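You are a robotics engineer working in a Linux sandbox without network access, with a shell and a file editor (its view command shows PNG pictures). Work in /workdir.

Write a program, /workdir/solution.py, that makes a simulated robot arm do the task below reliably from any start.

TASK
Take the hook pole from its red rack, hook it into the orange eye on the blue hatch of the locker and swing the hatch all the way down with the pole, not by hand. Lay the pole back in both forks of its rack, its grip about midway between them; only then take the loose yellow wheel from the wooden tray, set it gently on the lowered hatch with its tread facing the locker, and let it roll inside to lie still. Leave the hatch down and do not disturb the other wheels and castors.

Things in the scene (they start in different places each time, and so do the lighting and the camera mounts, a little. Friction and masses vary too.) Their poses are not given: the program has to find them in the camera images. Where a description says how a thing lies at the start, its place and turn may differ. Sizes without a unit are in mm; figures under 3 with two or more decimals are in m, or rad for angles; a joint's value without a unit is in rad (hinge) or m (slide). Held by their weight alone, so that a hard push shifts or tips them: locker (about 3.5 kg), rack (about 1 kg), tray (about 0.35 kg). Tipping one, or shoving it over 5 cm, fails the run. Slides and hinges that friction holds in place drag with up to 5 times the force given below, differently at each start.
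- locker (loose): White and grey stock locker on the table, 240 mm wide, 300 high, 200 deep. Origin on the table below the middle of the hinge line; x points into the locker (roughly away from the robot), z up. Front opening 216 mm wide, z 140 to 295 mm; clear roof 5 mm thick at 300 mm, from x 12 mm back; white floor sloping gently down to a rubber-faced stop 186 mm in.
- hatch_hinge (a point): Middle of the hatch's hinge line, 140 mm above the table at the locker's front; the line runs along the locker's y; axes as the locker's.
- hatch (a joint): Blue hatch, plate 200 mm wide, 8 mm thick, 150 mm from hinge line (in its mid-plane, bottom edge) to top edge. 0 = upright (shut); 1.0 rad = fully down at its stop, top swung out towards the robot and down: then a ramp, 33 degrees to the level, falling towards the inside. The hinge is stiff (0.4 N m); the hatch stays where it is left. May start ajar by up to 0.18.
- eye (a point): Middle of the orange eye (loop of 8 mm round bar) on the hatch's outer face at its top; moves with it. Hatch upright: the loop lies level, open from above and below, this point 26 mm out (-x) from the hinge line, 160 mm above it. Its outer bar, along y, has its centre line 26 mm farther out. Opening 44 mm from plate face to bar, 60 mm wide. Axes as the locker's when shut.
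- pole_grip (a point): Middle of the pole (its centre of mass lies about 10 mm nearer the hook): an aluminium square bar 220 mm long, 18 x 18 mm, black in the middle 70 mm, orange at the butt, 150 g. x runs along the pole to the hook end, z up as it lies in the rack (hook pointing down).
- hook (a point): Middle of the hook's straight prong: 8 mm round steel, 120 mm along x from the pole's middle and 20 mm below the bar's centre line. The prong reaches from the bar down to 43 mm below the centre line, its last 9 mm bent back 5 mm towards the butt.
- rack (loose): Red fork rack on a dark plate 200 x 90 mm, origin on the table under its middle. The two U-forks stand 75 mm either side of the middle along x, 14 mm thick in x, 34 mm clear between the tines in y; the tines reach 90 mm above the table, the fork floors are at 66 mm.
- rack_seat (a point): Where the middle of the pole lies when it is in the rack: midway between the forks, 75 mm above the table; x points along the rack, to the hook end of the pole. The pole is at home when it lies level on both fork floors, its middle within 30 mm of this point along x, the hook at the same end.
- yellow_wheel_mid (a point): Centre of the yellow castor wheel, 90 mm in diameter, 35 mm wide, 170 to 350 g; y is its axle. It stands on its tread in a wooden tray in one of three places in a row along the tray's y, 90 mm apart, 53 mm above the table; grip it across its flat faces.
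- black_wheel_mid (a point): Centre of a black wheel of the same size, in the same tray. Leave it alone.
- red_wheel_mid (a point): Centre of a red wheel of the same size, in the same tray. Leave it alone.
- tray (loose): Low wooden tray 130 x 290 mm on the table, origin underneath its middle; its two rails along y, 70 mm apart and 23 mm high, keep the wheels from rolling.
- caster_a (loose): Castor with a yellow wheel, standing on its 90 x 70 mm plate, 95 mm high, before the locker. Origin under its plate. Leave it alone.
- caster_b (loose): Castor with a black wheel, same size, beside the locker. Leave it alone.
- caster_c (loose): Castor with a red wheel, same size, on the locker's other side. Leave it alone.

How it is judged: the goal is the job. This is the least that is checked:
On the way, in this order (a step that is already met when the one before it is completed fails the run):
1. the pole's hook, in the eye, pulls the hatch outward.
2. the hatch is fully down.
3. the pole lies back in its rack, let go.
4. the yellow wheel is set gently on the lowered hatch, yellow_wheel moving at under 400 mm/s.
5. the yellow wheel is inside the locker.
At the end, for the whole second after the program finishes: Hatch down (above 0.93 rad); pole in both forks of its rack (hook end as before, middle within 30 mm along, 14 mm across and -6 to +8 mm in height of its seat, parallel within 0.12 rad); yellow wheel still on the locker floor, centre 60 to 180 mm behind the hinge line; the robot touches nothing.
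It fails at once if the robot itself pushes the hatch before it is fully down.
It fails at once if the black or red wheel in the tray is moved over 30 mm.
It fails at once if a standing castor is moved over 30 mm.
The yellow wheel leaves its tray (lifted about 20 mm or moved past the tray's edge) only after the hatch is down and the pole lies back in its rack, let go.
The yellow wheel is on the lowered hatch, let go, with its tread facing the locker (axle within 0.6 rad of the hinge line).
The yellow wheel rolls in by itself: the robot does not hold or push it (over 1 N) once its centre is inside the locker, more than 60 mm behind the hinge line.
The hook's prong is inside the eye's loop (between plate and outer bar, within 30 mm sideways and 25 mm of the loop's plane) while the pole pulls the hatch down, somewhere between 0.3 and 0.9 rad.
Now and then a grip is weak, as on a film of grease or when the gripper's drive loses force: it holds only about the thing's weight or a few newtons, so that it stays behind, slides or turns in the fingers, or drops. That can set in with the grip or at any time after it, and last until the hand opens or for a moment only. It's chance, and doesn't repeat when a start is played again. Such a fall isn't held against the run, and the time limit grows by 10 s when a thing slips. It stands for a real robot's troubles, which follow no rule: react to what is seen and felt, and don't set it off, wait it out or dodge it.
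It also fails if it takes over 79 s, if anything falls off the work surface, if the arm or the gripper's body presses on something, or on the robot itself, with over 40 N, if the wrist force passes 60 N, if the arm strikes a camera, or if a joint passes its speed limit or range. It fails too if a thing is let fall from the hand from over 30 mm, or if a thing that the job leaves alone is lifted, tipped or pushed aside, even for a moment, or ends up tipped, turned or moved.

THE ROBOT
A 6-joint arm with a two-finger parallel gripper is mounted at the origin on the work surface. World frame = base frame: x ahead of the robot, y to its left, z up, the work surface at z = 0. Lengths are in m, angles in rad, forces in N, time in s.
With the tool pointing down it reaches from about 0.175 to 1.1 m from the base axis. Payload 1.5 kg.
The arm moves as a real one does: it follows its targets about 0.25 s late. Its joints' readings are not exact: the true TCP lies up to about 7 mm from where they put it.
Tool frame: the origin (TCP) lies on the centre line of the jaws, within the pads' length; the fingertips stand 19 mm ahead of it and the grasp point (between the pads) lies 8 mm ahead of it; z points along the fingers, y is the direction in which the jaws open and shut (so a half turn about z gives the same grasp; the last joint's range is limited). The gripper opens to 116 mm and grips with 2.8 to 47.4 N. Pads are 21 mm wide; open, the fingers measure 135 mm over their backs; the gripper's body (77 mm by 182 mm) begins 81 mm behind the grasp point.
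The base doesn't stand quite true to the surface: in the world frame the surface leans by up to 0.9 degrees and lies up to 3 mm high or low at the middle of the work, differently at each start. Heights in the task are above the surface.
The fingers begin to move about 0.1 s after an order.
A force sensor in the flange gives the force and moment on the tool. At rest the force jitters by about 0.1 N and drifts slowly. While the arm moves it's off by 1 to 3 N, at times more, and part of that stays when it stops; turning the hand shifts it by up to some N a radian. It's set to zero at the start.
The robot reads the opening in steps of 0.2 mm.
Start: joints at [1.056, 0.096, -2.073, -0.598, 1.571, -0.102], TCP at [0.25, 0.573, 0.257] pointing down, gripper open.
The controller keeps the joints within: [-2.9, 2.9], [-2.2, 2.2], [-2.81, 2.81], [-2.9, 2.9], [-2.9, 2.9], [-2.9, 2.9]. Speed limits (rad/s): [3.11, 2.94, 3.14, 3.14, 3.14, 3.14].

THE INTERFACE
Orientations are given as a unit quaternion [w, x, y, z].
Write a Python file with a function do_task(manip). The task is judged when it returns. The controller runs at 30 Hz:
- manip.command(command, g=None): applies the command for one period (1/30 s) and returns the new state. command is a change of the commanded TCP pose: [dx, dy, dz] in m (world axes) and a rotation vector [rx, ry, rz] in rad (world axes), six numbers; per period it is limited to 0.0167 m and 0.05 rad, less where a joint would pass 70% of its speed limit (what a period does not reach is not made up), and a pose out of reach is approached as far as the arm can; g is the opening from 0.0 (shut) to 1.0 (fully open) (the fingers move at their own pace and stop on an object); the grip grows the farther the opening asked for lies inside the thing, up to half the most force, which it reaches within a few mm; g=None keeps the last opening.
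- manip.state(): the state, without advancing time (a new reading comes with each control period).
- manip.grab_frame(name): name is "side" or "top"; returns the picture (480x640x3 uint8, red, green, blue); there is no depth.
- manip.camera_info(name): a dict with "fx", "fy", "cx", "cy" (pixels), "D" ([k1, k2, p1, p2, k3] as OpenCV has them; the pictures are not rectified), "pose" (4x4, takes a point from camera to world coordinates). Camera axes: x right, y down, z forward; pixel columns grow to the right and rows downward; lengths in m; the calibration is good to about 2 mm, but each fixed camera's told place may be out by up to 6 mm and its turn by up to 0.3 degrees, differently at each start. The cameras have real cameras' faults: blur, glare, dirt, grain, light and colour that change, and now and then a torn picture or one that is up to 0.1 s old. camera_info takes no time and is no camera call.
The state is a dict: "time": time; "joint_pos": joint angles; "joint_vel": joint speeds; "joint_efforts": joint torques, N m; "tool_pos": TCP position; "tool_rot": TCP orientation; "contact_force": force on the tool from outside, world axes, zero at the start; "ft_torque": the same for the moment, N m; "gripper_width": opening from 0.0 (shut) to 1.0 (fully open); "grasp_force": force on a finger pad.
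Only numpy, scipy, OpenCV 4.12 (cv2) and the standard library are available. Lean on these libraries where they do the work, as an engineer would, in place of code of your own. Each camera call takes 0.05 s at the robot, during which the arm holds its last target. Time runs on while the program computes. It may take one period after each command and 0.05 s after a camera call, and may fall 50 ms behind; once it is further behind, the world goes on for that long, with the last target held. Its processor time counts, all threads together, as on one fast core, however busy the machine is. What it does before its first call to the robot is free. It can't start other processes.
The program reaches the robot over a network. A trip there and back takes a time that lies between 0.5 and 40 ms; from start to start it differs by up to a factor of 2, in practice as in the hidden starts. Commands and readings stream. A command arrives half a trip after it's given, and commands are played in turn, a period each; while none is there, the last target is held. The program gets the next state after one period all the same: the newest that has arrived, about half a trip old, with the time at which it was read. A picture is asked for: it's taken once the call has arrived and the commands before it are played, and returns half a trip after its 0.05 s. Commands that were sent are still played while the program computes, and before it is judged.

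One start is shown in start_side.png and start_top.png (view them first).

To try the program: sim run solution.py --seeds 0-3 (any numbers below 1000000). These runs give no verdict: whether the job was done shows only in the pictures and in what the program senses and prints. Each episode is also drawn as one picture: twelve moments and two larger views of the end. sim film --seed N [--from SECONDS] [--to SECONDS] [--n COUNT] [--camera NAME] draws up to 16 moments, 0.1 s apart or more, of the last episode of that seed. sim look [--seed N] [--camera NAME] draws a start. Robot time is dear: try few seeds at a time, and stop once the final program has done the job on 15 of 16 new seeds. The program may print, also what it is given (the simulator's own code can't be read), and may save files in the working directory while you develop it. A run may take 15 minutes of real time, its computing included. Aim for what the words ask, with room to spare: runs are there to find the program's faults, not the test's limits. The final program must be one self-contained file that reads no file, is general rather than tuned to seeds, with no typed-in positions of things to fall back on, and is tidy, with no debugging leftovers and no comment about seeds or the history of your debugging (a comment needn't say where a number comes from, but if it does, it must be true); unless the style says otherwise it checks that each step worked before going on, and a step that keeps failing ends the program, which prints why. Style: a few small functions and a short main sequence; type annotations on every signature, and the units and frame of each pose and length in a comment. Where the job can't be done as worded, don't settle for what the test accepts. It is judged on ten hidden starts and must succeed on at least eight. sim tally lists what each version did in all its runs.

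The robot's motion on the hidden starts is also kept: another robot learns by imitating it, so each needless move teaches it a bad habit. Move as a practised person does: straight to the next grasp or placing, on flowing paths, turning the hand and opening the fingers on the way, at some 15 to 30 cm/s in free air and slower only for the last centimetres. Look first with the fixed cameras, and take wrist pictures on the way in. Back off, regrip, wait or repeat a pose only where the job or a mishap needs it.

View /workdir/start_side.png

View /workdir/start_top.png

```bash
cd /workdir; ls -la; sim --help; sim run --help; sim look --help; sim film --help; nproc; python3 -c "import cv2,scipy,numpy;print(cv2.__version__,scipy.__version__,numpy.__version__)"
```

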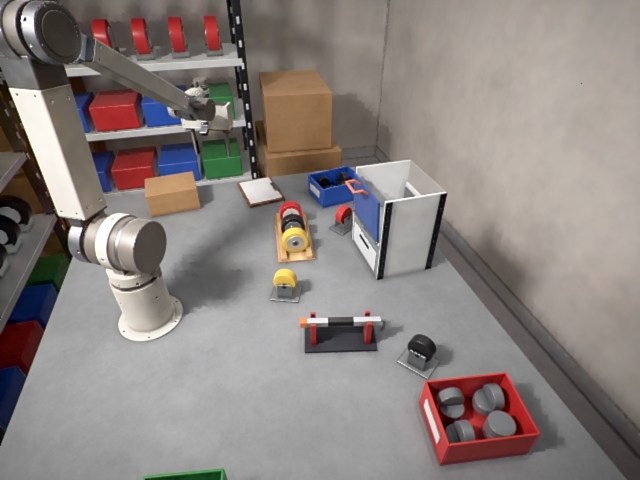

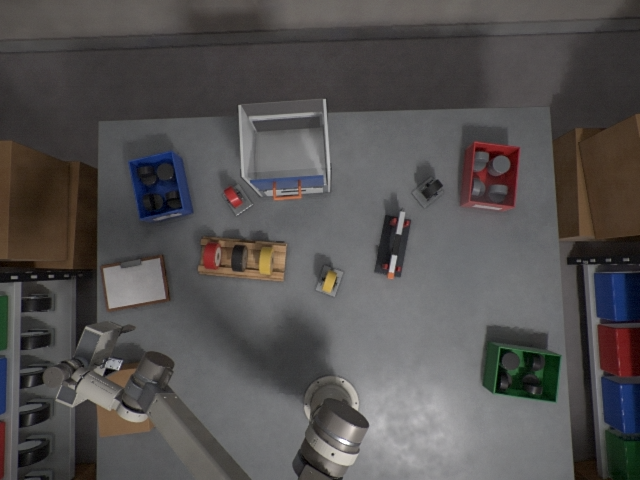

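```text
total 720
drwxr-xr-x  3 agent agent   4096 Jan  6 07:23 .
drwxr-xr-x 23 root  root    4096 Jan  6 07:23 ..
drwxr-xr-x  2 agent agent   4096 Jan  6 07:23 pics
-rw-r--r--  1 agent agent 344135 Jan  1  1970 start_side.png
-rw-r--r--  1 agent agent 375767 Jan  1  1970 start_top.png
usage: sim [-h] {run,look,film,tally} ...

positional arguments:
  {run,look,film,tally}

options:
  -h, --help            show this help message and exit
usage: sim run [-h] [--seeds SEEDS] [--film] program

positional arguments:
  program

options:
  -h, --help     show this help message and exit
  --seeds SEEDS
  --film
usage: sim look [-h] [--seed SEED] [--camera CAMERA]

options:
  -h, --help       show this help message and exit
  --seed SEED
  --camera CAMERA
usage: sim film [-h] [--seed SEED] [--from START] [--to STOP] [--n N]
                [--camera CAMERA]

options:
  -h, --help       show this help message and exit
  --seed SEED
  --from START
  --to STOP
  --n N
  --camera CAMERA
4
4.12.0 1.16.1 2.3.5
```

```bash
cd /workdir; mkdir -p data; cat > grab.py <<'E'
import numpy as np, cv2, pickle, os, time
def do_task(manip):
    n=len([f for f in os.listdir('/workdir/data') if f.startswith('s')])
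    d={'state':manip.state()}
    for c in ('top','side'):
        d[c+'_info']=manip.camera_info(c)
        d[c]=[manip.grab_frame(c) for _ in range(4)]
    print(n,d['state'],d['top_info'],d['side_info'])
    pickle.dump(d,open('/workdir/data/s%d_%d.pkl'%(n,time.time()*1000%100000),'wb'))
E
time sim run grab.py --seeds 0-1; ls data pics; sim look --seed 2; sim tally
```

```text
seed 0: ran (1.72 s)
  peaks (forces smoothed over 0.04 s; joint_speed as a share of its limit): {'wrist_N': 0.02, 'joint_speed': 0.0}
  printed:
    0 {'time': 0.0, 'joint_pos': array([ 1.05649904,  0.09601715, -2.07383031, -0.59747552,  1.57080404,
           -0.10250561]), 'joint_vel': array([ 0.000452  , -0.00029274, -0.00099208, -0.00034962, -0.0007449 ,
           -0.00013035]), 'joint_efforts': array([-3.65309166e-02, -2.87480789e+01,  1.63726065e+01, -2.37575851e+00,
           -9.42495952e-03,  4.16274596e-03]), 'tool_pos': array([0.24996682, 0.57235053, 0.25668276]), 'tool_rot': array([ 3.58265543e-04,  8.36735025e-01,  5.47607411e-01, -7.01641149e-04]), 'contact_force': array([0., 0., 0.]), 'ft_torque': array([-6.07075705e-05, -8.54174912e-04,  5.16699287e-04]), 'grasp_force': 0.0, 'gripper_width': 1.0006033442509914} {'fx': 390.7, 'fy': 390.15, 'cx': 324.14, 'cy': 242.49, 'D': array([-0.05513,  0.06234, -0.00062,  0.00087, -0.02063]), 'pose': array([[-0.00735414, -0.99730982,  0.07293173,  0.46405069],
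           [-0.99995383,  0.0077855 ,  0.00563216, -0.0314815 ],
           [-0.00618482, -0.07288695, -0.99732103,  1.3256314 ],
           [ 0.        ,  0.        ,  0.        ,  1.        ]])} {'fx': 391.97, 'fy': 391.51, 'cx': 324.31, 'cy': 243.04, 'D': array([-5.293e-02,  5.821e-02,  7.000e-05,  2.400e-04, -1.911e-02]), 'pose': array([[ 0.9635043 , -0.15838284,  0.21581091,  0.30286699],
           [-0.26766315, -0.58201546,  0.76786356, -0.89874652],
           [ 0.00398887, -0.79760446, -0.60316765,  0.87428091],
           [ 0.        ,  0.        ,  0.        ,  1.        ]])}
seed 1: ran (1.74 s)
  peaks (forces smoothed over 0.04 s; joint_speed as a share of its limit): {'wrist_N': 0.02, 'joint_speed': 0.0}
  printed:
    0 {'time': 0.0, 'joint_pos': array([ 1.0565073 ,  0.09600954, -2.07383838, -0.59747711,  1.57080801,
           -0.10249856]), 'joint_vel': array([-0.00013432,  0.00018633, -0.00095412, -0.00036847,  0.00116822,
            0.000749  ]), 'joint_efforts': array([-2.64724843e-01, -2.02142937e+01,  1.65179048e+01, -2.38614808e+00,
           -3.02954901e-03,  9.78417809e-03]), 'tool_pos': array([0.24995962, 0.57235002, 0.25668311]), 'tool_rot': array([ 3.56248625e-04,  8.36734695e-01,  5.47607917e-01, -7.02045935e-04]), 'contact_force': array([0., 0., 0.]), 'ft_torque': array([0.00990037, 0.00659987, 0.00373057]), 'grasp_force': 0.0, 'gripper_width': 1.0006033442509914} {'fx': 390.7, 'fy': 390.15, 'cx': 324.14, 'cy': 242.49, 'D': array([-0.05513,  0.06234, -0.00062,  0.00087, -0.02063]), 'pose': array([[-2.01583875e-02, -9.97298707e-01,  7.06323537e-02,
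             4.62908116e-01],
           [-9.99795972e-01,  2.01988846e-02, -1.40914081e-04,
            -8.73512484e-03],
           [-1.28616133e-03, -7.06207833e-02, -9.97502406e-01,
             1.34503458e+00],
           [ 0.00000000e+00,  0.00000000e+00,  0.00000000e+00,
             1.00000000e+00]])} {'fx': 391.97, 'fy': 391.51, 'cx': 324.31, 'cy': 243.04, 'D': array([-5.293e-02,  5.821e-02,  7.000e-05,  2.400e-04, -1.911e-02]), 'pose': array([[ 0.95694436, -0.20514246,  0.20536324,  0.31332829],
           [-0.28828601, -0.58906625,  0.754912  , -0.87635193],
           [-0.03389195, -0.78161213, -0.62284332,  0.8967885 ],
           [ 0.        ,  0.        ,  0.        ,  1.        ]])}
2 run
data:
s0_25881.pkl
s0_26406.pkl

pics:
picture: /workdir/pics/look_1.png
version 1, grab.py: 2 runs, on seeds 0-1; peak wrist force 0 N, highest fall 0 mm, largest shift of a thing to be left alone 0 mm
The program as it stands hasn't run.

real	0m17.769s
user	0m0.082s
sys	0m0.022s
```

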